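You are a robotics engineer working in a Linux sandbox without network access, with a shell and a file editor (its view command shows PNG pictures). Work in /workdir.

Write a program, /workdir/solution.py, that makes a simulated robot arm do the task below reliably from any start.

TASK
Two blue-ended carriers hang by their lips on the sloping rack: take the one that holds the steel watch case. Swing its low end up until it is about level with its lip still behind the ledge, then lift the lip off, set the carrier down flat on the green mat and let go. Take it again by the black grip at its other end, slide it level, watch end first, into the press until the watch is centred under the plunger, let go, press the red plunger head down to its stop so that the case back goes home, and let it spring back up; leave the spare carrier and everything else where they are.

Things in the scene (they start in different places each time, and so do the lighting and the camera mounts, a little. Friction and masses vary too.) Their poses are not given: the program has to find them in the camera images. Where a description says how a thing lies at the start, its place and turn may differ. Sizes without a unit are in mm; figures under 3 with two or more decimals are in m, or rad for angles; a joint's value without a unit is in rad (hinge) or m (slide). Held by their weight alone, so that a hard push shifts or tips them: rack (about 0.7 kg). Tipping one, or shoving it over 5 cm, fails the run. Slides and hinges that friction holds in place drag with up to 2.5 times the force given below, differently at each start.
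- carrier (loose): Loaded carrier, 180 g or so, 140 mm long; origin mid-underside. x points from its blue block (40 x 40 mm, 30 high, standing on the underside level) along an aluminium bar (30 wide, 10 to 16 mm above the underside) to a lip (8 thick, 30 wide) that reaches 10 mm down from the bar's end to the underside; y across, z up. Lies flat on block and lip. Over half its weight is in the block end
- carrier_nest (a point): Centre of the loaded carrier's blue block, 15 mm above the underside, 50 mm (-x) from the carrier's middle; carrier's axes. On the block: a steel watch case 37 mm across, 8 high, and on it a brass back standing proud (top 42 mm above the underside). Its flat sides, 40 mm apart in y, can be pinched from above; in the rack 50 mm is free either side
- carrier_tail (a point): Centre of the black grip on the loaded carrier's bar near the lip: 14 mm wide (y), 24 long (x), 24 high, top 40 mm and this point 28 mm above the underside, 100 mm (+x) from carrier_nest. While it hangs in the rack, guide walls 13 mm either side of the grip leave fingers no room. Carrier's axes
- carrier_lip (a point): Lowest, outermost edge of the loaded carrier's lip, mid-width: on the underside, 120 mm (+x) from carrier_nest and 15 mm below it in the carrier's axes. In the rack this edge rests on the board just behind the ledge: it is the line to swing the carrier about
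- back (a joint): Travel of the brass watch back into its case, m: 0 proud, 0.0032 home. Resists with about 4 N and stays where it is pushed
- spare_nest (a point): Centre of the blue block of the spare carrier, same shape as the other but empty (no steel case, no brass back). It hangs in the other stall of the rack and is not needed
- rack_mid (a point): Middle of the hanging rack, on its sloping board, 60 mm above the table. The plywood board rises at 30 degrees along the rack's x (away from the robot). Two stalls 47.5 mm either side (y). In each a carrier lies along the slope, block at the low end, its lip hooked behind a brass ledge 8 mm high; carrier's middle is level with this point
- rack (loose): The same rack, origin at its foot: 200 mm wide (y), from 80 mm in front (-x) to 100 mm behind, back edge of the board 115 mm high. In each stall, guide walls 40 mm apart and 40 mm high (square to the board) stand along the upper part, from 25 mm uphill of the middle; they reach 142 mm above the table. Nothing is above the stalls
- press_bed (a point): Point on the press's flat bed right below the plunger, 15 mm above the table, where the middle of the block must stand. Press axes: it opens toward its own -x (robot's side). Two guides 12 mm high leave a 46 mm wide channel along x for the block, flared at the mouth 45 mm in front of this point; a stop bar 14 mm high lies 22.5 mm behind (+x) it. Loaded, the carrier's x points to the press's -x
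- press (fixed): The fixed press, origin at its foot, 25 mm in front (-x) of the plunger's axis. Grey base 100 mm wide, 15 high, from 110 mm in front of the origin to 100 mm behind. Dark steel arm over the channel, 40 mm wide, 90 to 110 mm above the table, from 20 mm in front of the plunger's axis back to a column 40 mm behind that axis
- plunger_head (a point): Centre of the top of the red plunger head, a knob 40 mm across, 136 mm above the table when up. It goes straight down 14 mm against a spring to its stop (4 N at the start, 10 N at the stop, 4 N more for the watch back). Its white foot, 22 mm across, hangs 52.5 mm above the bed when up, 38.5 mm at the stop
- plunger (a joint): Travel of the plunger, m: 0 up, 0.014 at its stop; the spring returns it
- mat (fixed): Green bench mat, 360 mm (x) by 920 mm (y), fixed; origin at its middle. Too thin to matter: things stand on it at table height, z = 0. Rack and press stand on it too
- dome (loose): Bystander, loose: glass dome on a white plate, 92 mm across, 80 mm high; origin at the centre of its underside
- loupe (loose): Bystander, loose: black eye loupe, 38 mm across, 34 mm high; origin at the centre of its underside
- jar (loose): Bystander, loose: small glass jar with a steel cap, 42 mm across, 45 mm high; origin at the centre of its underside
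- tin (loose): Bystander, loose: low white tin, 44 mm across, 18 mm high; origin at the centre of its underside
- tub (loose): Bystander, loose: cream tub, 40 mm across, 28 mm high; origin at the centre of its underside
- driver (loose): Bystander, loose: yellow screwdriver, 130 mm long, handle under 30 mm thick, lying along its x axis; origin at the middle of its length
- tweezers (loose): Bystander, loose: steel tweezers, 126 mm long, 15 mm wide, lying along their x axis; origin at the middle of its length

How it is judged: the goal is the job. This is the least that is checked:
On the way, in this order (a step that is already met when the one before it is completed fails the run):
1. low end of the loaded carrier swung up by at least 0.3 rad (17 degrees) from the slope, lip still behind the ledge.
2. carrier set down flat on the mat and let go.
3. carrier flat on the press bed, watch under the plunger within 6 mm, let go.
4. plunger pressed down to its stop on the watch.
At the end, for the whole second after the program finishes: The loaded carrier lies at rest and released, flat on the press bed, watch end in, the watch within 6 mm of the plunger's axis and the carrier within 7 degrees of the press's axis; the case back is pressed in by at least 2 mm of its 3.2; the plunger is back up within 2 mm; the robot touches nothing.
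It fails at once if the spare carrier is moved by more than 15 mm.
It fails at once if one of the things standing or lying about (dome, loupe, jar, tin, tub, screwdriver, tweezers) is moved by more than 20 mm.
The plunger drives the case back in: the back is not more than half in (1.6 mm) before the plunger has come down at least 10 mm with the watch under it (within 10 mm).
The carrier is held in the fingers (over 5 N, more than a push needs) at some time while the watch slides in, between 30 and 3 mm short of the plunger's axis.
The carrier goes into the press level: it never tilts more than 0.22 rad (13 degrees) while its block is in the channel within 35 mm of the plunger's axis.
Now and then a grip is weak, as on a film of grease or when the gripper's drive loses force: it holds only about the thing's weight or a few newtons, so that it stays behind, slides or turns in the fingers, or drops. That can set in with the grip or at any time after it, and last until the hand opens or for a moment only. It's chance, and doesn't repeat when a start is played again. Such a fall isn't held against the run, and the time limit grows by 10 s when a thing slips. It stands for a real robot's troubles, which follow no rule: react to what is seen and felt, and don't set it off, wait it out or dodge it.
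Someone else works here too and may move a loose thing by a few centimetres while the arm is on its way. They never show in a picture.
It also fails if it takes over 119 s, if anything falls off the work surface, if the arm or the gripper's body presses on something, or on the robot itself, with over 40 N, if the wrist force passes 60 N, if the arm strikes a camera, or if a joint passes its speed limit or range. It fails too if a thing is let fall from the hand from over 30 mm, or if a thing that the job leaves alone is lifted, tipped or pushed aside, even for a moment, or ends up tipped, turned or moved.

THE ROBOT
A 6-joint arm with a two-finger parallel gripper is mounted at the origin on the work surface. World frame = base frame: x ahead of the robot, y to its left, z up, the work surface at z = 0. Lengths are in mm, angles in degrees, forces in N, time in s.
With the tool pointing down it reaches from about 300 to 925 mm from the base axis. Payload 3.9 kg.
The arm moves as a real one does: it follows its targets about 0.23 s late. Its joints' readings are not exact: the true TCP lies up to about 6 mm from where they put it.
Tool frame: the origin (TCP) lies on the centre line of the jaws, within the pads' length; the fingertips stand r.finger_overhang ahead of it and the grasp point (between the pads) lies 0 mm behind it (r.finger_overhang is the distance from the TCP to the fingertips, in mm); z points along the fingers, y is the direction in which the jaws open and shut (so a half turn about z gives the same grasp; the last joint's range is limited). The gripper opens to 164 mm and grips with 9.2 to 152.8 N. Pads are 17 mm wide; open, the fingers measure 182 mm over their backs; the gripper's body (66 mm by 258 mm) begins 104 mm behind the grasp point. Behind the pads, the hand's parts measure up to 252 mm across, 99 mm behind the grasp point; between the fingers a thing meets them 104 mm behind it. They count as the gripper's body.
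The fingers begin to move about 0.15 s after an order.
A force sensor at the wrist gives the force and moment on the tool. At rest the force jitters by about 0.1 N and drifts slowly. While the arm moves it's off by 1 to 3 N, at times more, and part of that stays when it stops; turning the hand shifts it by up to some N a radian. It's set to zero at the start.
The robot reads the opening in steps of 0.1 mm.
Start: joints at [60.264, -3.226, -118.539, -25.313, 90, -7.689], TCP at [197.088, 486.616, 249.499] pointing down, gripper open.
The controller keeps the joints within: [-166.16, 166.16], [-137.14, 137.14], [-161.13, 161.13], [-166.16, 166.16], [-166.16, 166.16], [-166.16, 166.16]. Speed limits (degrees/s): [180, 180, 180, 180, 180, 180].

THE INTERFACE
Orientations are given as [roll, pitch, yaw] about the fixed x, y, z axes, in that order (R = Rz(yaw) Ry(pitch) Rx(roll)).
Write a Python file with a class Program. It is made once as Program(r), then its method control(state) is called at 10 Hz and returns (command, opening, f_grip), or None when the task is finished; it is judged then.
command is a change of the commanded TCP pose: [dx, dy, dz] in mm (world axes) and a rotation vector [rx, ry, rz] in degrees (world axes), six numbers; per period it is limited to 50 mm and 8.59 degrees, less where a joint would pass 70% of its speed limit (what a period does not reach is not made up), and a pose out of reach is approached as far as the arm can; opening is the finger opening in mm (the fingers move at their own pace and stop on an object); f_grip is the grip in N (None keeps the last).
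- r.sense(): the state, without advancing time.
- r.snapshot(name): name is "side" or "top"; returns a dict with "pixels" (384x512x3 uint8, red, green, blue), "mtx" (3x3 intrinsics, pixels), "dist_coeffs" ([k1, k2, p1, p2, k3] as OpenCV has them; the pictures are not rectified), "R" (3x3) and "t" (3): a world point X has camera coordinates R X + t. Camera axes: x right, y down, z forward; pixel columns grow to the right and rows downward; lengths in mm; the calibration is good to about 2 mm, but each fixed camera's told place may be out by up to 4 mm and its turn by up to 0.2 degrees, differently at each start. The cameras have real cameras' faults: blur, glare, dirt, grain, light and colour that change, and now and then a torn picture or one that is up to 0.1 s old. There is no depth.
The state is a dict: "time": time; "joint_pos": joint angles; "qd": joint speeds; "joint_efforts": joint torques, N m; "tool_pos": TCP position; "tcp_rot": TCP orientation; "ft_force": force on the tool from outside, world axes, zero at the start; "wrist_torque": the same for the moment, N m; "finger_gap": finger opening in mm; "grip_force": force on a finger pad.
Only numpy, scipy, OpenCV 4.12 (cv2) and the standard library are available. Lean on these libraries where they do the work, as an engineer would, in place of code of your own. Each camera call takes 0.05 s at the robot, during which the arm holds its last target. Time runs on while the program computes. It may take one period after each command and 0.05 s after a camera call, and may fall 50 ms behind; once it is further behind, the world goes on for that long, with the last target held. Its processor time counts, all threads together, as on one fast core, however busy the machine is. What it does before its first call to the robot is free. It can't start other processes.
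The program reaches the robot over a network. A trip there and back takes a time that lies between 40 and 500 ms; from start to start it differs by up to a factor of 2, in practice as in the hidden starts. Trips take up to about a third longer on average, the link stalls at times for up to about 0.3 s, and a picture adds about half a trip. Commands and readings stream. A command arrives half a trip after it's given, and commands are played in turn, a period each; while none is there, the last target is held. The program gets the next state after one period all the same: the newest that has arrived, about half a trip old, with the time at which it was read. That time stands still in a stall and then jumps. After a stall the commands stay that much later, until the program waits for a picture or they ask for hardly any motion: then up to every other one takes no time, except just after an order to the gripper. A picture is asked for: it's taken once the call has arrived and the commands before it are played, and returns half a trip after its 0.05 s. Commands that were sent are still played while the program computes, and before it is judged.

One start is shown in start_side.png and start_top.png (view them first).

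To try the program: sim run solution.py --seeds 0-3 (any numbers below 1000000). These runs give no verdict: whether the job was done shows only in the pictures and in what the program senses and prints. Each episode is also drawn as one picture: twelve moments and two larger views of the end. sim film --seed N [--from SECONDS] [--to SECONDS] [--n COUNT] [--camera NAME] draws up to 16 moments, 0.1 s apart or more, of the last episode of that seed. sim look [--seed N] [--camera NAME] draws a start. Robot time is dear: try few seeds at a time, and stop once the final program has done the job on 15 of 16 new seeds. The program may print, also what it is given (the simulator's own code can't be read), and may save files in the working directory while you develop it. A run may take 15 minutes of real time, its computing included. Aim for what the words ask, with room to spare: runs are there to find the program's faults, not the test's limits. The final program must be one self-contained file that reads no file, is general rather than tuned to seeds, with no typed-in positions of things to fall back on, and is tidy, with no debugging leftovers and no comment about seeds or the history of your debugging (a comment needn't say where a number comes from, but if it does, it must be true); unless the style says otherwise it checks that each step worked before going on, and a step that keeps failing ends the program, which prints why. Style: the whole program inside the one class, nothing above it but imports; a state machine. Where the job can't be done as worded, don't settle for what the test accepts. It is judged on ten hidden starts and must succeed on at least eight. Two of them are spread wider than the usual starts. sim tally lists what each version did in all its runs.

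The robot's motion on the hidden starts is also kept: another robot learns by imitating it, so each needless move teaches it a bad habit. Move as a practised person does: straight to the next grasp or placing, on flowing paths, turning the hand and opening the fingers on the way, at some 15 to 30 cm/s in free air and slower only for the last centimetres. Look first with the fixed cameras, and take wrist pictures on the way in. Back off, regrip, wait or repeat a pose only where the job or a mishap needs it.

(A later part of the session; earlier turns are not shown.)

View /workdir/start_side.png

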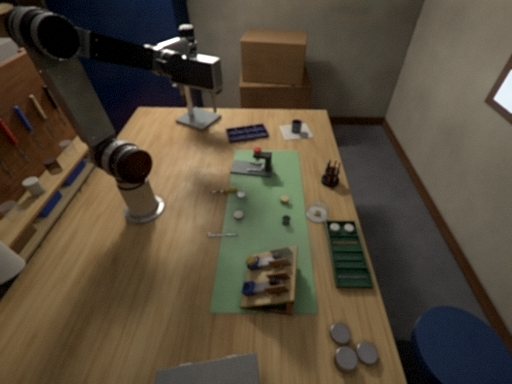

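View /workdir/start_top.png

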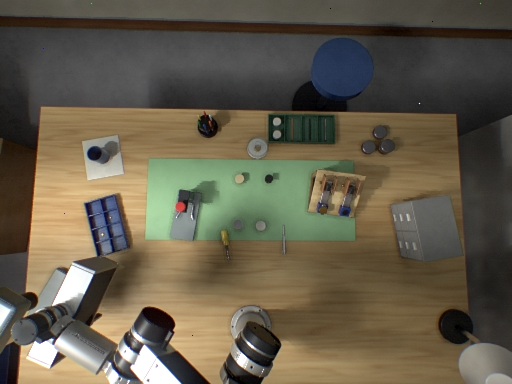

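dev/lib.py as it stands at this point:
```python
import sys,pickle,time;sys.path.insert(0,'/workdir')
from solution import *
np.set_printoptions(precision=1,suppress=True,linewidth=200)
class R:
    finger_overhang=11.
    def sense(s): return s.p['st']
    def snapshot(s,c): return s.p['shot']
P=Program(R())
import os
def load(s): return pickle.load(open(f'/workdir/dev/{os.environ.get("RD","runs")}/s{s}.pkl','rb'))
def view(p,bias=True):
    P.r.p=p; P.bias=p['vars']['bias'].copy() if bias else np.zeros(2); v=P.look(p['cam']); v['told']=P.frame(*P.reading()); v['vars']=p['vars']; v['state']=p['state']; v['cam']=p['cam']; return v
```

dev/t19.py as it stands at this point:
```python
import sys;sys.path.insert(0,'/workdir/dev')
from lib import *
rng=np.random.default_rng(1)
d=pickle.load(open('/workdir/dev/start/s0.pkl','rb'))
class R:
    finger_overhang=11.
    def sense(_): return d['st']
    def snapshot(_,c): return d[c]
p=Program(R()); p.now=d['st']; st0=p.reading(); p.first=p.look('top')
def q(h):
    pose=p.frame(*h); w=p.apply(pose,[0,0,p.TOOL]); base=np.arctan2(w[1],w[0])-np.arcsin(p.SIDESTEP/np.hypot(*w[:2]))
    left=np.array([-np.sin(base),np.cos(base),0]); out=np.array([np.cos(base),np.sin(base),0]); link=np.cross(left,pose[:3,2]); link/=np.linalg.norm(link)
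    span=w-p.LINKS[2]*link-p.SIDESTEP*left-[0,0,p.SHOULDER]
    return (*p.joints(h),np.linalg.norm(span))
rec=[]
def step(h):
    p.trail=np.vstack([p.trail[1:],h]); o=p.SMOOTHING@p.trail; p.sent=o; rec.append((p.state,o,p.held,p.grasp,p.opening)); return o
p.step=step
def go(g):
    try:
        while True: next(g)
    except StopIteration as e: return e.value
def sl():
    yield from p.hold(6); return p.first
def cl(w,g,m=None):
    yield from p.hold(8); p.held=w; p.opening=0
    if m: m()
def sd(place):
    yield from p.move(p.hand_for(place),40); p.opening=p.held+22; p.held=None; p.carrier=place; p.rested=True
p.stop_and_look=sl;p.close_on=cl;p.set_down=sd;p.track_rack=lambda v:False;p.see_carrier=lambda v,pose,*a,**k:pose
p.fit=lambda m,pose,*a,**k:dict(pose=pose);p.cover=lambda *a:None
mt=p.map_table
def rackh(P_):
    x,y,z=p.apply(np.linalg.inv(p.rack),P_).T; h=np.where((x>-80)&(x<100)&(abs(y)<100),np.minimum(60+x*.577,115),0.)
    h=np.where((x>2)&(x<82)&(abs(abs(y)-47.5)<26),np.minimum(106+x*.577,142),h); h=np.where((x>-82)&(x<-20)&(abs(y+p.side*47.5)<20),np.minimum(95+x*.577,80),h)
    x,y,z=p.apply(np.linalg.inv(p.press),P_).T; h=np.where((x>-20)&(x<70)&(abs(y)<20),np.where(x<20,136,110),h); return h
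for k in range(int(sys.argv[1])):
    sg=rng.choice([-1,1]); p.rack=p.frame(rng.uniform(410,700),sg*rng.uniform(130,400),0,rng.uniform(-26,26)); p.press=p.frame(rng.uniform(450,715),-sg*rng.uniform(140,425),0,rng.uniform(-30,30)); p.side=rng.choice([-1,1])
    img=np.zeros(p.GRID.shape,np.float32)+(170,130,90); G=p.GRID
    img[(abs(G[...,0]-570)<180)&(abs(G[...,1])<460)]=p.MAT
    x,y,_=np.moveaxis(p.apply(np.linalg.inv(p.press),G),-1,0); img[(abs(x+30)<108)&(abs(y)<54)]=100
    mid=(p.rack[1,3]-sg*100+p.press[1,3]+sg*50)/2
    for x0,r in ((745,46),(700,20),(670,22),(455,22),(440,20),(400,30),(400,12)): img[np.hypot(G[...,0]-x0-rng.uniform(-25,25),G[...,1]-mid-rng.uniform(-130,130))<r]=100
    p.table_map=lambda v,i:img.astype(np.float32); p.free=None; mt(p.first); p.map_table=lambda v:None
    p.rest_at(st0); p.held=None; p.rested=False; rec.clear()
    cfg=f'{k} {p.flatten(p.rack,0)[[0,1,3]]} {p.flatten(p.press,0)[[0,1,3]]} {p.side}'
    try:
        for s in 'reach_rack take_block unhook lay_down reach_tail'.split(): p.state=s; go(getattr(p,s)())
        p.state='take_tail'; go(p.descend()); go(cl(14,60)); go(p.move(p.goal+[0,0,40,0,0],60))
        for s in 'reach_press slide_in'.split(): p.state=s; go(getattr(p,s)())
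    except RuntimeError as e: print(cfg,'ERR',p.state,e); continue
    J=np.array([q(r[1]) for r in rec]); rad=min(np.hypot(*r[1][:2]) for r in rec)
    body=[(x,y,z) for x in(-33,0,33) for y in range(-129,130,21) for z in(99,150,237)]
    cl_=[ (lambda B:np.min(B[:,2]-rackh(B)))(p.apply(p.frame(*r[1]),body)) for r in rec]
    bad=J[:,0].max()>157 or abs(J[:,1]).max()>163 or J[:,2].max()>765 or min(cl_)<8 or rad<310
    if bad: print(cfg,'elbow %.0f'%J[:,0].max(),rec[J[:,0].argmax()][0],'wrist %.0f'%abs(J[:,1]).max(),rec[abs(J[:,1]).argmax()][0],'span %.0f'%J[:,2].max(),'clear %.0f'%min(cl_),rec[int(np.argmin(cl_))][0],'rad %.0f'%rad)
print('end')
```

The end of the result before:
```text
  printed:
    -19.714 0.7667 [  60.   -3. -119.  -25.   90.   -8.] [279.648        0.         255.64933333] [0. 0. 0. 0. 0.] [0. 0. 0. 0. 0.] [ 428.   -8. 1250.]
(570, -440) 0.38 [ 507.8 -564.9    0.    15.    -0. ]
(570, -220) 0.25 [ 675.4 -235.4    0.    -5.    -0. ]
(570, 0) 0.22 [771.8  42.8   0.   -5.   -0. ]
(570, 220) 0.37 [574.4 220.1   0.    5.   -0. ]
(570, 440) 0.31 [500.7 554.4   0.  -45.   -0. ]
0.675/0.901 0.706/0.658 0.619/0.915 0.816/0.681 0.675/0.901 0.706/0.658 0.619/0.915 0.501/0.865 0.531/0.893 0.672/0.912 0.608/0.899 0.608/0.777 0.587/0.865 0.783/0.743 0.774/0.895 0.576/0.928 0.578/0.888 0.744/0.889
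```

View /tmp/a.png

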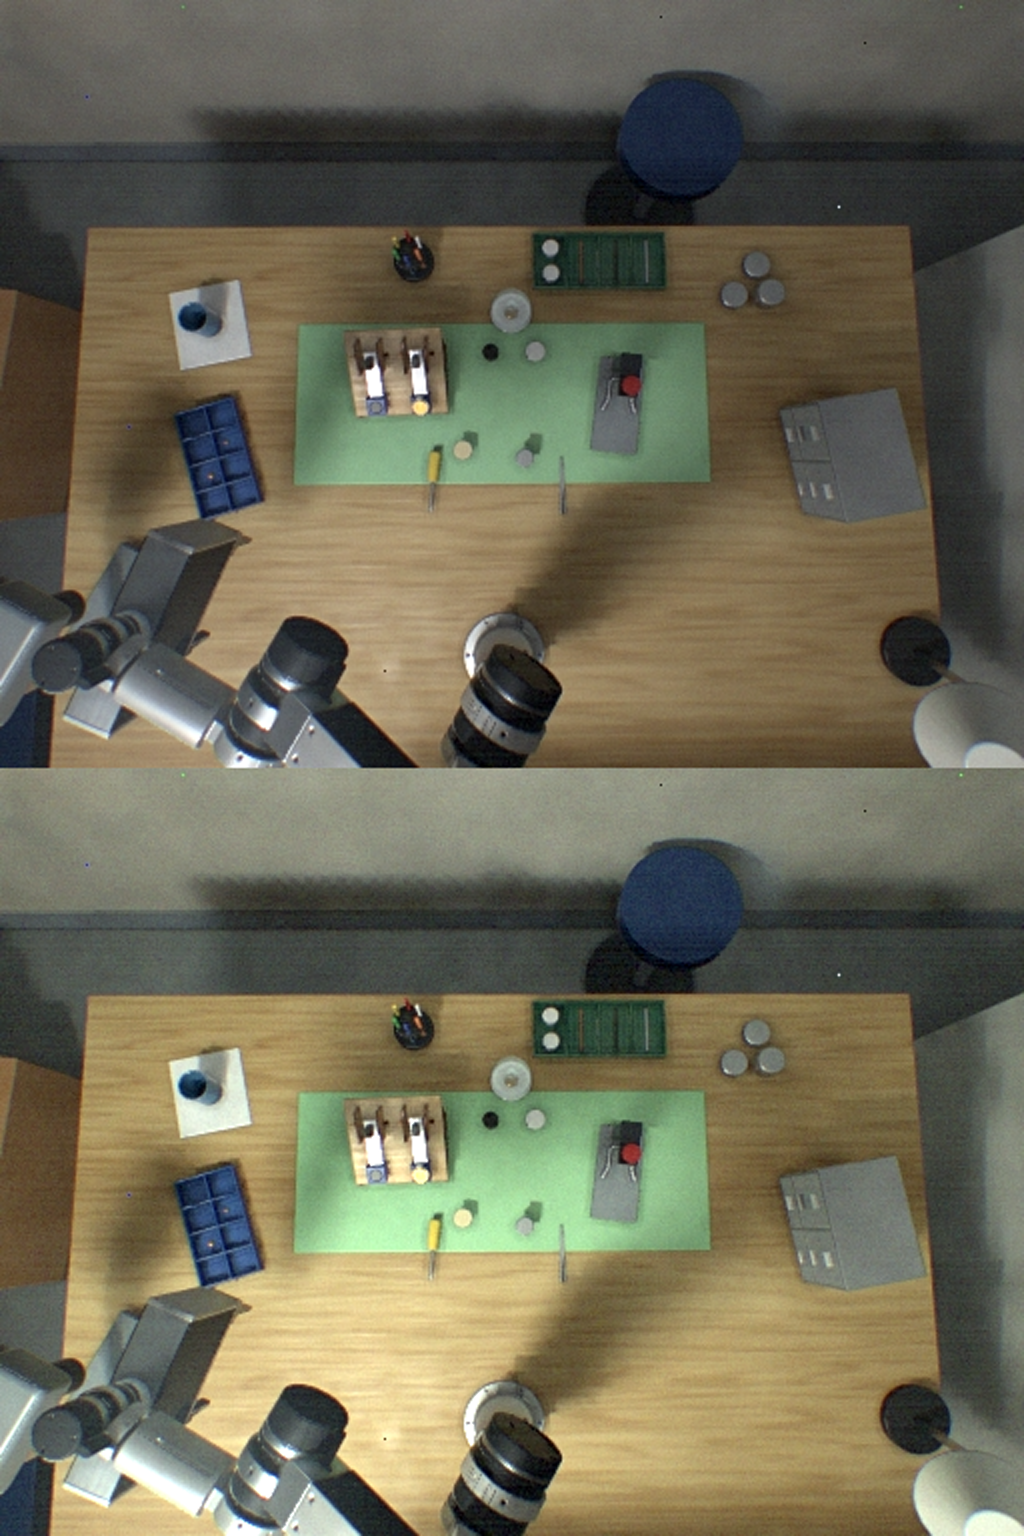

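```bash
cd /workdir && python3 -c "
import cv2;print(cv2.imread('pics/look_59.png').shape, cv2.imread('dev/look/'+__import__('os').listdir('dev/look')[0]).shape)"; ls dev/look | head -3; mkdir -p dev/look2; time (for s in 207 $(seq 1000 1149); do f=$(sim look --seed $s --camera top | awk '/picture/{print $2}'); mv $f dev/look2/$s.png; done); python3 - <<'E'
import cv2,numpy as np,pickle
a=cv2.imread('/workdir/dev/look2/207.png'); d=pickle.load(open('/workdir/dev/start/s207.pkl','rb'))
b=cv2.resize(d['top']['pixels'][...,::-1],a.shape[1::-1]); cv2.imwrite('/tmp/a.png',np.hstack([a,b]))
for s in list(range(12))+[207]:
    p=pickle.load(open(f'/workdir/dev/start/s{s}.pkl','rb'))['top']; print(p['mtx'][0].round(1),(-p['R'].T@p['t']).round(),p['R'][2].round(3),p['dist_coeffs'])
E
```

View /tmp/a.png

```text
(384, 512, 3) (384, 512, 3)
side_0.png
side_1.png
side_10.png
[279.6   0.  255.6] [ 409.   -9. 1234.] [ 0.133 -0.003 -0.991] [0. 0. 0. 0. 0.]
[279.6   0.  255.6] [ 393.    0. 1258.] [ 0.141 -0.002 -0.99 ] [0. 0. 0. 0. 0.]
[279.6   0.  255.6] [ 403.   18. 1262.] [ 0.136 -0.025 -0.99 ] [0. 0. 0. 0. 0.]
[279.6   0.  255.6] [4.170e+02 1.000e+00 1.261e+03] [ 0.107  0.011 -0.994] [0. 0. 0. 0. 0.]
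[279.6   0.  255.6] [ 395.  -12. 1259.] [ 0.146  0.018 -0.989] [0. 0. 0. 0. 0.]
[279.6   0.  255.6] [ 404.   12. 1248.] [ 0.127 -0.018 -0.992] [0. 0. 0. 0. 0.]
[279.6   0.  255.6] [ 432.  -14. 1248.] [ 0.116  0.001 -0.993] [0. 0. 0. 0. 0.]
[279.6   0.  255.6] [ 393.   -8. 1240.] [ 0.144  0.017 -0.989] [0. 0. 0. 0. 0.]
[279.6   0.  255.6] [ 423.   10. 1252.] [ 0.115 -0.026 -0.993] [0. 0. 0. 0. 0.]
[279.6   0.  255.6] [ 4.020e+02 -1.000e+00  1.261e+03] [ 0.141 -0.005 -0.99 ] [0. 0. 0. 0. 0.]
[279.6   0.  255.6] [ 430.   -6. 1266.] [ 0.094 -0.007 -0.996] [0. 0. 0. 0. 0.]
[279.6   0.  255.6] [ 401.   -7. 1267.] [ 0.134  0.014 -0.991] [0. 0. 0. 0. 0.]
[279.6   0.  255.6] [ 428.   -8. 1250.] [ 0.098 -0.011 -0.995] [0. 0. 0. 0. 0.]

real	10m23.035s
user	0m9.917s
sys	0m3.218s
```

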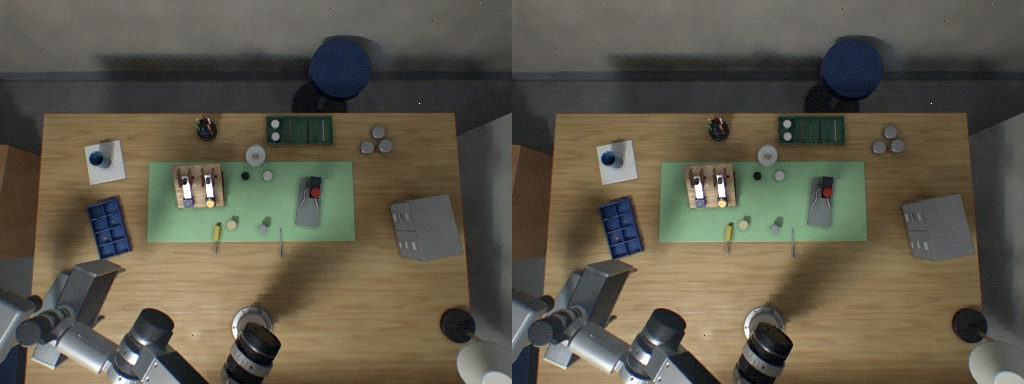

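```bash
cd /workdir/dev && cat > big.py <<'E'
from lib import *
import glob
d0=pickle.load(open('/workdir/dev/start/s0.pkl','rb'))
files=sorted(glob.glob('/workdir/dev/look2/*.png'))+sorted(glob.glob('/workdir/dev/look/top_*.png'))
def getview(f):
    P.r.p=dict(st=d0['st'],shot=dict(d0['top'],pixels=np.ascontiguousarray(cv2.imread(f)[...,::-1]))); P.bias=np.zeros(2); return P.look('top')
name=lambda f:os.path.basename(f)[:-4]
def tile(v,pose,m,txt,h=36,k=3):
    u=P.project(v,pose[:3,3]+[0,0,60]).astype(int)
    im=cv2.resize(cv2.getRectSubPix(np.clip(v['image'],0,255).astype(np.uint8),(2*h,2*h),(float(u[0])-.5,float(u[1])-.5))[...,::-1],None,fx=k,fy=k,interpolation=cv2.INTER_CUBIC)
    for p in (P.project(v,P.apply(pose,m))-(u-h)+.5)*k-.5: cv2.circle(im,tuple(np.rint(p*16).astype(int)),20,(0,255,255),-1,shift=4)
    cv2.putText(im,txt,(2,12),0,.42,(0,0,0),3);cv2.putText(im,txt,(2,12),0,.42,(255,255,255));return im
def sheet(T,n=9):
    T=list(T)
    while len(T)%n:T.append(T[0]*0)
    cv2.imwrite('/tmp/a.png',np.vstack([np.hstack(T[i:i+n]) for i in range(0,len(T),n)]))
def marks(side):
    b=P.frame(z=60,pitch=-30)
    return np.vstack([P.apply(b,[(x,y,0) for x in(-83,108) for y in(-100,100)]),P.apply(P.stall(side),[(0,0,42)]),P.apply(P.stall(1),[(100,0,40)]),P.apply(P.stall(-1),[(100,0,40)])])
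E
cat > t22.py <<'E'
from big import *
from multiprocessing import Pool
def one(f):
    v=getview(f);C=[(570,y) for y in range(-440,441,220)];Y=range(-45,46,10)
    rs=sorted([P.search(P.rack_models[1],v,[c],Y,(200,120)) for c in C],key=lambda a:-a[0]);ps=sorted([P.search(P.press_model,v,[c],Y,(200,120)) for c in C],key=lambda a:-a[0])
    sec=lambda rs:max(s for s,p in rs if np.linalg.norm(p[:2,3]-rs[0][1][:2,3])>60)
    r=P.fit(P.rack_models[1],rs[0][1],v,P.PLANAR)['pose'];b={s:P.brassiness(v,r@P.stall(s)) for s in(-1,1)};side=max(b,key=b.get)
    return rs[0][0],sec(rs),ps[0][0],sec(ps),abs(b[1]-b[-1]),tile(v,r,marks(side),'%s %.2f %.2f b%.0f'%(name(f),rs[0][0],sec(rs),abs(b[1]-b[-1]))),name(f)
if __name__=='__main__':
    R=Pool().map(one,files);R.sort(key=lambda r:r[0]-r[1]);sheet([r[5] for r in R[:36]])
    print('rack margin',np.round([r[0]-r[1] for r in R[:40]],2).tolist());print('press',sorted([(round(r[2]-r[3],2),round(r[2],2),r[6]) for r in R])[:12]);print('brass',sorted([(int(r[4]),r[6]) for r in R])[:20])
E
nproc; time OMP_NUM_THREADS=1 python3 t22.py
```

View /tmp/a.png

```text
4
rack margin [0.0, 0.02, 0.03, 0.03, 0.03, 0.04, 0.04, 0.06, 0.06, 0.07, 0.09, 0.09, 0.1, 0.1, 0.1, 0.1, 0.11, 0.12, 0.13, 0.13, 0.13, 0.14, 0.14, 0.14, 0.14, 0.16, 0.16, 0.16, 0.16, 0.16, 0.16, 0.17, 0.17, 0.17, 0.17, 0.17, 0.18, 0.19, 0.19, 0.19]
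press [(0.11, 0.6, '1083'), (0.14, 0.63, '1137'), (0.16, 0.51, '1135'), (0.23, 0.64, 'top_1'), (0.23, 0.72, '1044'), (0.24, 0.82, 'top_7'), (0.25, 0.58, '1008'), (0.25, 0.61, 'top_13'), (0.27, 0.61, '1082'), (0.28, 0.6, '1098'), (0.28, 0.63, '1087'), (0.29, 0.59, '1026')]
brass [(46, '1144'), (51, '1007'), (52, '1029'), (52, '1068'), (52, '1145'), (52, '207'), (54, '1048'), (55, '1036'), (55, '1069'), (56, '1093'), (57, '1058'), (57, 'top_11'), (58, '1001'), (59, 'top_0'), (61, '1037'), (61, '1043'), (61, '1133'), (63, 'top_1'), (63, 'top_5'), (64, '1013')]

real	0m31.694s
user	1m48.209s
sys	0m6.233s
```

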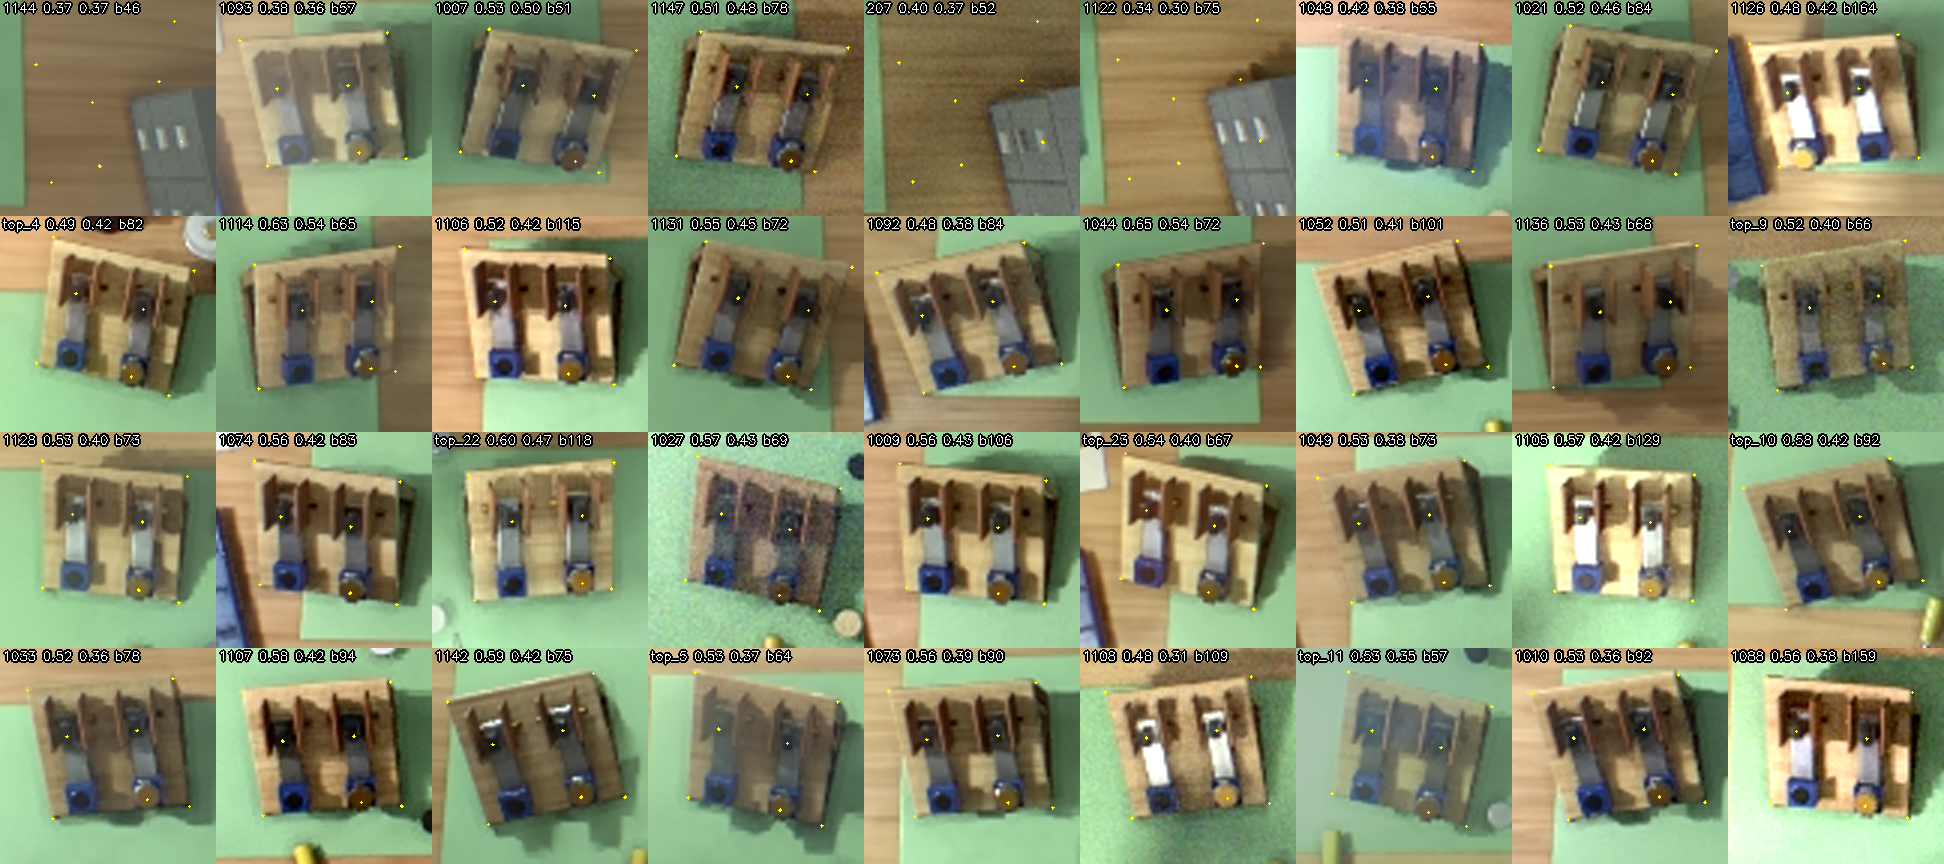

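```bash
cd /workdir/dev && cat > t23.py <<'E'
from big import *
from multiprocessing import Pool
C=[(570,y) for y in range(-440,441,220)];Y=range(-45,46,10)
def mk(k,hp,sg=0.8,sq=None):
    def f(image):
        log=np.log(cv2.GaussianBlur(image,(0,0),sg)+15)
        if hp: log=log-cv2.GaussianBlur(log,(0,0),hp)
        return log-k*log.mean(2,keepdims=True)
    return f
VAR=[(.7,0),(.9,0),(1,0),(.7,3),(.85,3),(.92,3),(1,3),(.85,5),(.92,5),(1,5),(.85,2),(.92,2)]
def one(f):
    v=getview(f);out=[]
    for var in VAR:
        P.features=mk(*var);row=[]
        for m in (P.rack_models[1],P.press_model):
            rs=sorted([P.search(m,v,[c],Y,(200,120)) for c in C],key=lambda a:-a[0])
            row.append([(s,*P.flatten(p,0)[[0,1,3]]) for s,p in rs])
        out.append(row)
    return out
if __name__=='__main__':
    R=np.array(Pool().map(one,files));np.save('/tmp/R.npy',R)
    truth=np.median(R[:,:,:,0,1:],axis=1)
    for i,var in enumerate(VAR):
        o=[]
        for m in (0,1):
            r=R[:,i,m];d=np.linalg.norm(r[...,1:3]-truth[:,None,m,:2],axis=-1)
            good=np.where(d<15,r[...,0],0).max(1);bad=np.where(d>=40,r[...,0],0).max(1)
            o.append('fail %d margin %s min %.2f falsemax %.2f'%((d[:,0]>15).sum(),np.sort(good-bad)[[0,1,2,5,20,87]].round(2).tolist(),good.min(),bad.max()))
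        print(var,*o,sep=' | ')
E
time OMP_NUM_THREADS=1 python3 t23.py
```

```text
(0.7, 0) | fail 9 margin [-0.56, -0.54, -0.48, -0.13, 0.12, 0.28] min 0.00 falsemax 0.65 | fail 4 margin [0.11, 0.14, 0.16, 0.24, 0.34, 0.48] min 0.51 falsemax 0.58
(0.9, 0) | fail 15 margin [-0.58, -0.54, -0.51, -0.4, 0.06, 0.29] min 0.00 falsemax 0.65 | fail 2 margin [-0.16, -0.03, 0.03, 0.2, 0.32, 0.52] min 0.55 falsemax 0.77
(1, 0) | fail 15 margin [-0.58, -0.54, -0.54, -0.44, 0.06, 0.28] min 0.00 falsemax 0.65 | fail 3 margin [-0.23, -0.06, -0.04, 0.12, 0.26, 0.51] min 0.56 falsemax 0.84
(0.7, 3) | fail 6 margin [-0.4, -0.36, -0.35, -0.01, 0.08, 0.27] min 0.00 falsemax 0.44 | fail 1 margin [0.13, 0.16, 0.17, 0.21, 0.29, 0.4] min 0.47 falsemax 0.48
(0.85, 3) | fail 6 margin [-0.44, -0.43, -0.36, -0.01, 0.08, 0.3] min 0.00 falsemax 0.50 | fail 1 margin [0.05, 0.08, 0.09, 0.15, 0.29, 0.41] min 0.46 falsemax 0.60
(0.92, 3) | fail 6 margin [-0.46, -0.39, -0.35, -0.02, 0.08, 0.31] min 0.00 falsemax 0.53 | fail 0 margin [0.02, 0.05, 0.05, 0.14, 0.26, 0.42] min 0.46 falsemax 0.65
(1, 3) | fail 7 margin [-0.47, -0.4, -0.36, -0.03, 0.08, 0.31] min 0.00 falsemax 0.53 | fail 0 margin [0.01, 0.03, 0.04, 0.12, 0.25, 0.42] min 0.47 falsemax 0.68
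(0.85, 5) | fail 5 margin [-0.45, -0.38, -0.36, 0.01, 0.08, 0.33] min 0.00 falsemax 0.56 | fail 2 margin [0.06, 0.08, 0.1, 0.16, 0.29, 0.42] min 0.52 falsemax 0.65
(0.92, 5) | fail 9 margin [-0.53, -0.52, -0.5, -0.36, 0.07, 0.33] min 0.00 falsemax 0.58 | fail 1 margin [0.02, 0.07, 0.07, 0.16, 0.27, 0.42] min 0.53 falsemax 0.69
(1, 5) | fail 8 margin [-0.54, -0.54, -0.51, -0.37, 0.06, 0.32] min 0.00 falsemax 0.58 | fail 1 margin [0.01, 0.06, 0.07, 0.15, 0.26, 0.41] min 0.54 falsemax 0.72
(0.85, 2) | fail 6 margin [-0.41, -0.4, -0.36, -0.06, 0.08, 0.26] min 0.00 falsemax 0.46 | fail 0 margin [0.03, 0.06, 0.06, 0.13, 0.24, 0.38] min 0.41 falsemax 0.55
(0.92, 2) | fail 5 margin [-0.43, -0.42, -0.36, 0.01, 0.09, 0.26] min 0.00 falsemax 0.49 | fail 0 margin [0.01, 0.03, 0.04, 0.13, 0.25, 0.39] min 0.41 falsemax 0.60

real	5m41.135s
user	21m9.359s
sys	0m50.373s
```

```bash
cd /workdir/dev && cat > t24.py <<'E'
from big import *
R=np.load('/tmp/R.npy');truth=np.median(R[:,:,:,0,1:],axis=1)
d=np.linalg.norm(R[:,:,0,0,1:3]-truth[:,None,0,:2],axis=-1);T=[]
for i in np.flatnonzero(d.max(1)>15):
    print(name(files[i]),[tuple(x) for x in R[i,[0,3,5,7],0,0].round(2).tolist()])
    v=getview(files[i]);x,y,a=R[i,7,0,0,1:];T.append(tile(v,P.frame(x,y,0,a),marks(1),name(files[i]),h=50))
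sheet(T,6)
E
python3 t24.py
```

View /tmp/a.png

```text
1007 [(0.53, 479.0, -361.76, -5.0), (0.48, 479.0, -361.76, -5.0), (0.48, 479.0, -361.76, -5.0), (0.53, 479.0, -361.76, -5.0)]
1009 [(0.56, 504.4, 359.7, -15.0), (0.4, 500.08, 363.81, -5.0), (0.46, 496.43, 274.5, -5.0), (0.45, 500.08, 363.81, -5.0)]
1010 [(0.53, 608.56, 347.1, 5.0), (0.47, 612.91, 347.29, 5.0), (0.49, 612.91, 347.29, 5.0), (0.5, 608.56, 347.1, 5.0)]
1041 [(0.53, 461.81, -321.99, 5.0), (0.42, 460.6, -329.0, -5.0), (0.49, 456.9, -421.04, -5.0), (0.49, 469.84, -234.37, -5.0)]
1043 [(0.6, 466.11, -330.85, 15.0), (0.41, 466.09, -335.17, 5.0), (0.5, 478.61, -430.83, 5.0), (0.51, 466.09, -335.17, 5.0)]
1044 [(0.65, 492.08, -358.14, 15.0), (0.44, 482.67, -273.56, 5.0), (0.5, 482.67, -273.56, 5.0), (0.56, 482.67, -273.56, 5.0)]
1048 [(0.42, 635.15, 212.68, -5.0), (0.46, 635.15, 212.68, -5.0), (0.53, 635.15, 212.68, -5.0), (0.56, 635.15, 212.68, -5.0)]
1049 [(0.53, 552.02, 331.7, 5.0), (0.5, 552.02, 331.7, 5.0), (0.55, 552.02, 331.7, 5.0), (0.56, 552.02, 331.7, 5.0)]
1052 [(0.51, 617.95, 246.78, 15.0), (0.39, 612.86, 338.69, 5.0), (0.42, 617.98, 251.08, 15.0), (0.45, 612.86, 338.69, 5.0)]
1059 [(0.54, 483.52, -331.78, 5.0), (0.45, 486.66, -338.38, -5.0), (0.47, 486.66, -338.38, -5.0), (0.49, 486.66, -338.38, -5.0)]
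1062 [(0.52, 517.14, -334.94, -5.0), (0.48, 518.37, -329.31, -5.0), (0.53, 509.13, -423.81, -5.0), (0.55, 518.37, -329.31, -5.0)]
1074 [(0.56, 504.62, 398.41, -15.0), (0.37, 496.62, 308.94, -5.0), (0.44, 496.62, 308.94, -5.0), (0.42, 496.62, 308.94, -5.0)]
1092 [(0.48, 456.74, 379.1, 5.0), (0.35, 456.74, 379.1, 15.0), (0.39, 479.17, 295.68, 15.0), (0.38, 452.4, 378.91, 15.0)]
1093 [(0.38, 547.92, 374.52, 5.0), (0.36, 547.92, 374.52, 5.0), (0.44, 547.94, 378.83, 5.0), (0.45, 547.94, 378.83, 5.0)]
1106 [(0.52, 578.2, 354.36, -5.0), (0.39, 578.2, 354.36, -5.0), (0.45, 574.59, 263.14, -5.0), (0.43, 574.59, 263.14, -5.0)]
1122 [(0.34, 495.25, -569.89, 15.0), (0.37, 630.82, 216.9, -15.0), (0.4, 630.82, 216.9, -15.0), (0.41, 635.15, 212.68, -15.0)]
1136 [(0.53, 448.19, -420.58, 15.0), (0.46, 448.19, -420.58, 5.0), (0.49, 448.19, -420.58, 5.0), (0.52, 448.19, -420.58, 5.0)]
1144 [(0.37, 499.75, -544.22, 15.0), (0.41, 517.7, 407.59, 5.0), (0.4, 525.83, 309.05, 5.0), (0.4, 527.1, 318.15, 5.0)]
1146 [(0.63, 548.17, 202.35, -15.0), (0.43, 548.17, 202.35, -15.0), (0.46, 548.2, 206.65, -5.0), (0.53, 548.2, 206.65, -5.0)]
1147 [(0.51, 500.74, -367.24, -5.0), (0.39, 505.09, -367.47, -5.0), (0.48, 500.74, -367.24, -5.0), (0.51, 500.74, -367.24, -5.0)]
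207 [(0.4, 521.46, -554.01, 15.0), (0.43, 600.47, 229.21, 5.0), (0.49, 600.47, 229.21, 5.0), (0.52, 600.47, 229.21, 5.0)]
top_23 [(0.54, 591.45, 393.64, -15.0), (0.36, 591.45, 393.64, -15.0), (0.35, 566.14, 306.01, -15.0), (0.36, 591.48, 397.95, -15.0)]
top_9 [(0.52, 600.53, -207.94, 15.0), (0.42, 604.85, -212.38, 5.0), (0.49, 604.85, -212.38, 5.0), (0.51, 600.53, -207.94, 15.0)]
```

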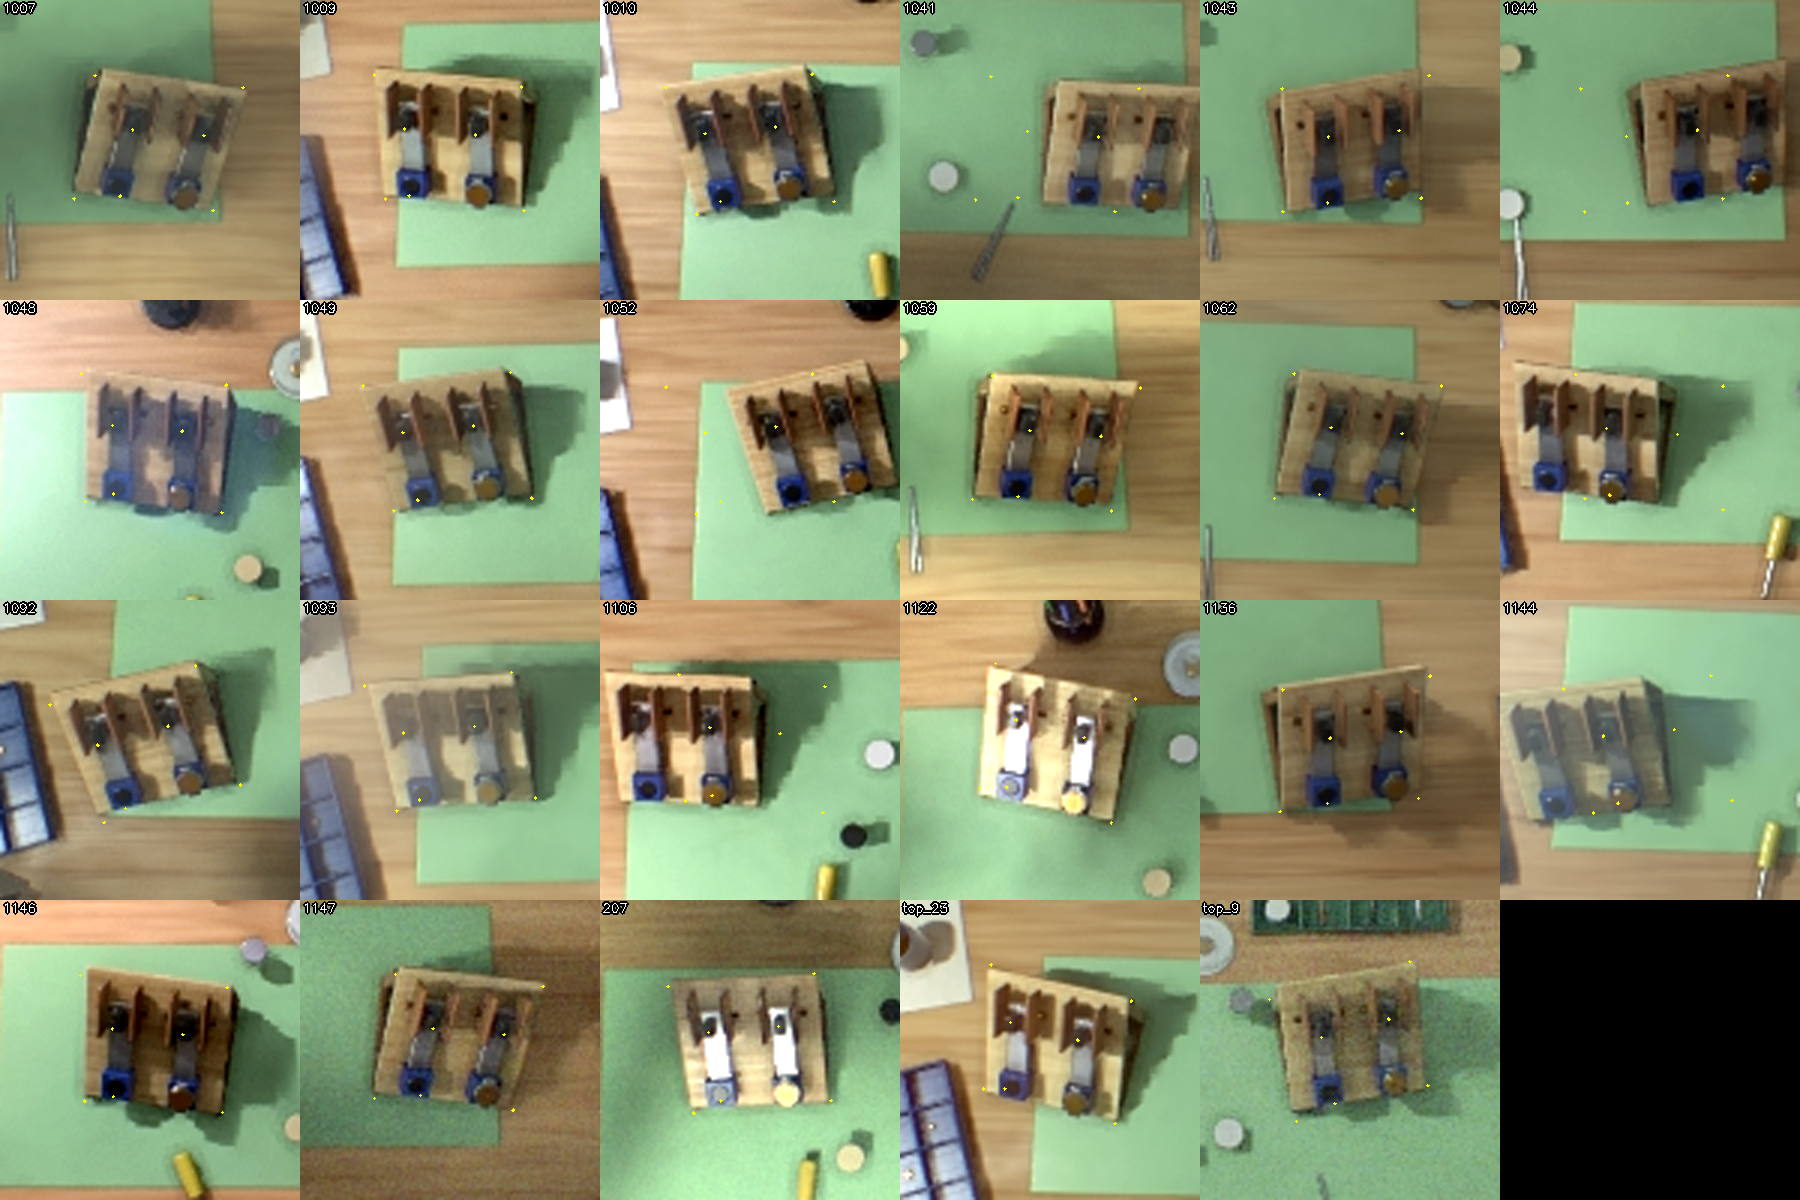

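```bash
cd /workdir/dev && cat > t25.py <<'E'
from big import *
from multiprocessing import Pool
R=np.load('/tmp/R.npy')
def one(i):
    n=name(files[i]);v=getview(files[i]);x,y,a=R[i,3 if n in('207','1122','1144') else 0,0,0,1:];r=P.frame(x,y,0,a)
    b={s:P.brassiness(v,r@P.stall(s)) for s in(-1,1)};side=max(b,key=b.get)
    for _ in range(3): f=P.fit(P.rack_models[side],r,v,P.PLANAR);r=f['pose']
    x,y,a=R[i,0,1,0,1:];p=P.frame(x,y,0,a)
    for _ in range(3): g=P.fit(P.press_model,p,v,P.PLANAR);p=g['pose']
    return dict(rack=r,side=side,press=p,col=f['colours'],ar=f['areas'],pcol=g['colours'],par=g['areas'])
if __name__=='__main__':
    G=Pool().map(one,range(len(files)));pickle.dump(G,open('/tmp/G.pkl','wb'))
    A=np.array([np.r_[P.flatten(g['rack'],0)[[0,1,3]],P.flatten(g['press'],0)[[0,1,3]]] for g in G]);print(A.min(0),A.max(0),abs(A).min(0))
    for m,sel,c,a in((P.rack_models[1],[g for g in G if g['side']==1],'col','ar'),(P.press_model,G,'pcol','par')):
      col=np.median([g[c] for g in sel],0);ar=np.mean([g[a] for g in sel],0)
      for k in np.flatnonzero(ar>6): print(k,int(ar[k]),m['colours'][k].round(),col[k].round())
E
OMP_NUM_THREADS=1 python3 t25.py
cat > t26.py <<'E'
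from big import *
from multiprocessing import Pool
from t23 import mk,C,Y
G=pickle.load(open('/tmp/G.pkl','rb'))
VAR=[(.7,0),(.85,0),(.7,5),(.85,5),(.85,3),(.85,8)]
def one(i):
    v=getview(files[i]);out=[];t=G[i]['rack']
    for var in VAR:
        P.features=mk(*var)
        rs=[(*P.search(P.rack_models[s],v,[c],range(-35,36,10),(200,120)),s) for c in C for s in(-1,1)]
        d=[np.linalg.norm(p[:2,3]-t[:2,3]) for _,p,_ in rs];best=max(rs,key=lambda r:r[0])
        out.append((max([0]+[r[0] for r,e in zip(rs,d) if e<20]),max(r[0] for r,e in zip(rs,d) if e>=20),P.apart(best[1],t),best[2]==G[i]['side']))
    return out
if __name__=='__main__':
    R=np.array(Pool().map(one,range(len(files))))
    for k,var in enumerate(VAR):
        g,b,e,s=R[:,k].T;o=np.argsort(g-b);print(var,(g-b)[o[[0,1,2,5,20,87]]].round(2).tolist(),[name(files[i]) for i in o[:4]],'min %.2f falsemax %.2f err %.1f side %d'%(g.min(),b.max(),e.max(),(s==0).sum()))
E
time OMP_NUM_THREADS=1 python3 t26.py
```

```text
[ 452.9 -421.3  -15.2  474.  -423.9  -18.7] [649.9 406.7  14.2 699.1 407.6  17.5] [452.9 125.    0.2 474.  135.1   0. ]
1 1144 [175. 140.  90.] [127. 111.  77.]
3 6 [122.  98.  63.] [122.  98.  63.]
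4 39 [122.  98.  63.] [172. 174. 128.]
5 9 [122.  98.  63.] [122. 108.  93.]
7 9 [115.  75.  45.] [115.  75.  45.]
9 7 [80. 52. 32.] [80. 52. 32.]
25 104 [125. 125. 128.] [86. 90. 84.]
31 61 [ 35.  55. 135.] [37. 53. 88.]
34 31 [24. 38. 94.] [59. 66. 86.]
35 11 [24. 38. 94.] [46. 50. 94.]
37 20 [35. 35. 38.] [30. 31. 30.]
40 7 [24. 24. 27.] [40. 40. 34.]
41 6 [24. 24. 27.] [24. 24. 27.]
43 19 [35. 35. 38.] [18. 18. 26.]
46 28 [115.  75.  45.] [97. 71. 49.]
48 12 [80. 52. 32.] [80. 52. 32.]
49 6 [80. 52. 32.] [120. 103.  80.]
50 28 [80. 52. 32.] [80. 52. 32.]
52 25 [115.  75.  45.] [109.  78.  53.]
54 16 [80. 52. 32.] [80. 52. 32.]
56 29 [80. 52. 32.] [83. 60. 36.]
58 15 [115.  75.  45.] [115.  75.  45.]
62 11 [80. 52. 32.] [80. 59. 35.]
68 7 [80. 52. 32.] [98. 89. 64.]
76 109 [125. 125. 128.] [90. 91. 88.]
82 18 [ 35.  55. 135.] [36. 42. 60.]
84 8 [24. 38. 94.] [24. 38. 94.]
85 30 [24. 38. 94.] [70. 76. 88.]
86 9 [24. 38. 94.] [73. 67. 94.]
88 21 [35. 35. 38.] [33. 34. 32.]
91 8 [24. 24. 27.] [40. 42. 36.]
94 14 [125. 125. 128.] [85. 82. 71.]
96 11 [88. 88. 90.] [87. 91. 94.]
97 33 [150. 110.  45.] [95. 71. 34.]
99 6 [105.  77.  32.] [84. 78. 61.]
100 29 [115.  75.  45.] [101.  73.  50.]
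102 17 [80. 52. 32.] [80. 52. 32.]
104 21 [80. 52. 32.] [80. 52. 32.]
106 25 [115.  75.  45.] [132.  92.  62.]
108 21 [80. 52. 32.] [80. 52. 32.]
110 20 [80. 52. 32.] [123.  96.  62.]
1 780 [105. 105. 110.] [105. 115. 114.]
3 23 [74. 74. 77.] [63. 74. 57.]
5 21 [74. 74. 77.] [74. 74. 77.]
6 8 [74. 74. 77.] [74. 90. 77.]
15 13 [24. 24. 27.] [24. 24. 27.]
17 12 [24. 24. 27.] [24. 24. 27.]
19 137 [35. 35. 38.] [46. 51. 50.]
21 14 [24. 24. 27.] [28. 26. 27.]
23 13 [24. 24. 27.] [24. 24. 27.]
24 6 [24. 24. 27.] [53. 49. 49.]
25 77 [200.  45.  45.] [162.  64.  61.]
27 13 [140.  32.  32.] [50. 33. 31.]
28 8 [125. 125. 128.] [136. 138. 139.]
34 6 [125. 125. 128.] [153. 159. 156.]
40 7 [125. 125. 128.] [137. 139. 141.]
46 6 [125. 125. 128.] [140. 146. 146.]
(0.7, 0) [-0.02, 0.06, 0.06, 0.1, 0.22, 0.34] ['1122', '1126', '207', '1093'] min 0.33 falsemax 0.54 err 820.0 side 1
(0.85, 0) [0.07, 0.07, 0.07, 0.12, 0.2, 0.37] ['1144', '1122', '1048', '1007'] min 0.46 falsemax 0.57 err 13.1 side 0
(0.7, 5) [0.1, 0.15, 0.17, 0.18, 0.22, 0.32] ['1126', '1044', '1074', '1096'] min 0.47 falsemax 0.53 err 13.6 side 0
(0.85, 5) [0.06, 0.16, 0.16, 0.18, 0.23, 0.35] ['1126', '1074', '1096', '1106'] min 0.48 falsemax 0.56 err 14.1 side 0
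(0.85, 3) [0.05, 0.1, 0.13, 0.15, 0.21, 0.33] ['1126', '1074', '1106', 'top_20'] min 0.42 falsemax 0.52 err 13.6 side 0
(0.85, 8) [0.07, 0.12, 0.17, 0.18, 0.23, 0.35] ['1126', '1096', '1141', '1085'] min 0.54 falsemax 0.61 err 14.1 side 0

real	3m11.427s
user	11m50.129s
sys	0m33.012s
```

```bash
cd /workdir/dev && cat > t27.py <<'E'
from big import *
from multiprocessing import Pool
from t23 import C
G=pickle.load(open('/tmp/G.pkl','rb'))
def mk(k,hp,cap):
    def f(image):
        log=np.log(cv2.GaussianBlur(image,(0,0),.8)+15); light=log.mean(2,keepdims=True)
        o=log-light+k*np.minimum(light,np.log(cap+15).astype(np.float32))
        return o-cv2.GaussianBlur(o,(0,0),hp)
    return f
VAR=[(.3,6,999),(.3,6,140),(.3,6,110),(.45,6,120),(.45,10,120)]
def one(i):
    v=getview(files[i]);out=[]
    for var in VAR:
        P.features=mk(*var);row=[]
        for t,ms in ((G[i]['rack'],P.rack_models.values()),(G[i]['press'],[P.press_model])):
            rs=[P.search(m,v,[c],range(-35,36,10),(200,120)) for c in C for m in ms]
            d=[np.linalg.norm(p[:2,3]-t[:2,3]) for _,p in rs];best=max(rs,key=lambda r:r[0])
            row.append((max([0]+[r[0] for r,e in zip(rs,d) if e<20]),max(r[0] for r,e in zip(rs,d) if e>=20),P.apart(best[1],t)))
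        out.append(row)
    return out
if __name__=='__main__':
    R=np.array(Pool().map(one,range(len(files))))
    for m in(0,1):
      for k,var in enumerate(VAR):
        g,b,e=R[:,k,m].T;o=np.argsort(g-b);print(var,(g-b)[o[[0,1,2,5,20,87]]].round(2).tolist(),[name(files[i]) for i in o[:4]],'min %.2f falsemax %.2f err %.1f'%(g.min(),b.max(),e.max()))
E
time OMP_NUM_THREADS=1 python3 t27.py
cat > t28.py <<'E'
from big import *
from t23 import C
G=pickle.load(open('/tmp/G.pkl','rb'));T=[]
for n in('1083','1137','1135','top_1','1044','1008'):
    i=[name(f) for f in files].index(n);v=getview(files[i])
    ps=sorted([P.search(P.press_model,v,[c],range(-35,36,10),(200,120)) for c in C],key=lambda a:-a[0])
    for s,p in [ps[0]]+[a for a in ps if P.apart(a[1],ps[0][1])>40][:1]: T.append(tile(v,p,[(0,0,136),(-135,50,15),(-135,-50,15),(75,50,15),(75,-50,15)],'%s %.2f'%(n,s),h=50))
sheet(T,6)
E
python3 t28.py
```

View /tmp/a.png

```text
(0.3, 6, 999) [0.1, 0.15, 0.17, 0.19, 0.23, 0.32] ['1126', '1044', '1096', '1114'] min 0.49 falsemax 0.55 err 13.6
(0.3, 6, 140) [0.08, 0.14, 0.17, 0.19, 0.23, 0.33] ['1126', '1044', '1096', '1052'] min 0.50 falsemax 0.55 err 13.6
(0.3, 6, 110) [0.07, 0.14, 0.15, 0.18, 0.22, 0.33] ['1126', '1044', '1096', '1093'] min 0.51 falsemax 0.57 err 13.6
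(0.45, 6, 120) [0.1, 0.11, 0.14, 0.17, 0.21, 0.3] ['1126', '1044', '1114', '1052'] min 0.50 falsemax 0.54 err 13.6
(0.45, 10, 120) [0.08, 0.12, 0.13, 0.16, 0.22, 0.32] ['1126', '1044', '1114', '1093'] min 0.51 falsemax 0.59 err 13.6
(0.3, 6, 999) [0.1, 0.18, 0.19, 0.21, 0.34, 0.45] ['1135', '1137', '1083', '1084'] min 0.50 falsemax 0.55 err 13.4
(0.3, 6, 140) [0.09, 0.13, 0.15, 0.19, 0.32, 0.44] ['1135', '1083', '1084', '1137'] min 0.50 falsemax 0.59 err 15.6
(0.3, 6, 110) [0.07, 0.08, 0.08, 0.14, 0.29, 0.42] ['1083', '1135', '1137', '1084'] min 0.52 falsemax 0.65 err 16.5
(0.45, 6, 120) [0.1, 0.11, 0.15, 0.21, 0.3, 0.43] ['1135', '1083', '1084', '1008'] min 0.49 falsemax 0.57 err 18.8
(0.45, 10, 120) [0.1, 0.11, 0.18, 0.2, 0.32, 0.45] ['1135', '1083', '1044', '1084'] min 0.47 falsemax 0.57 err 35.7

real	4m28.723s
user	16m18.627s
sys	1m8.718s
```

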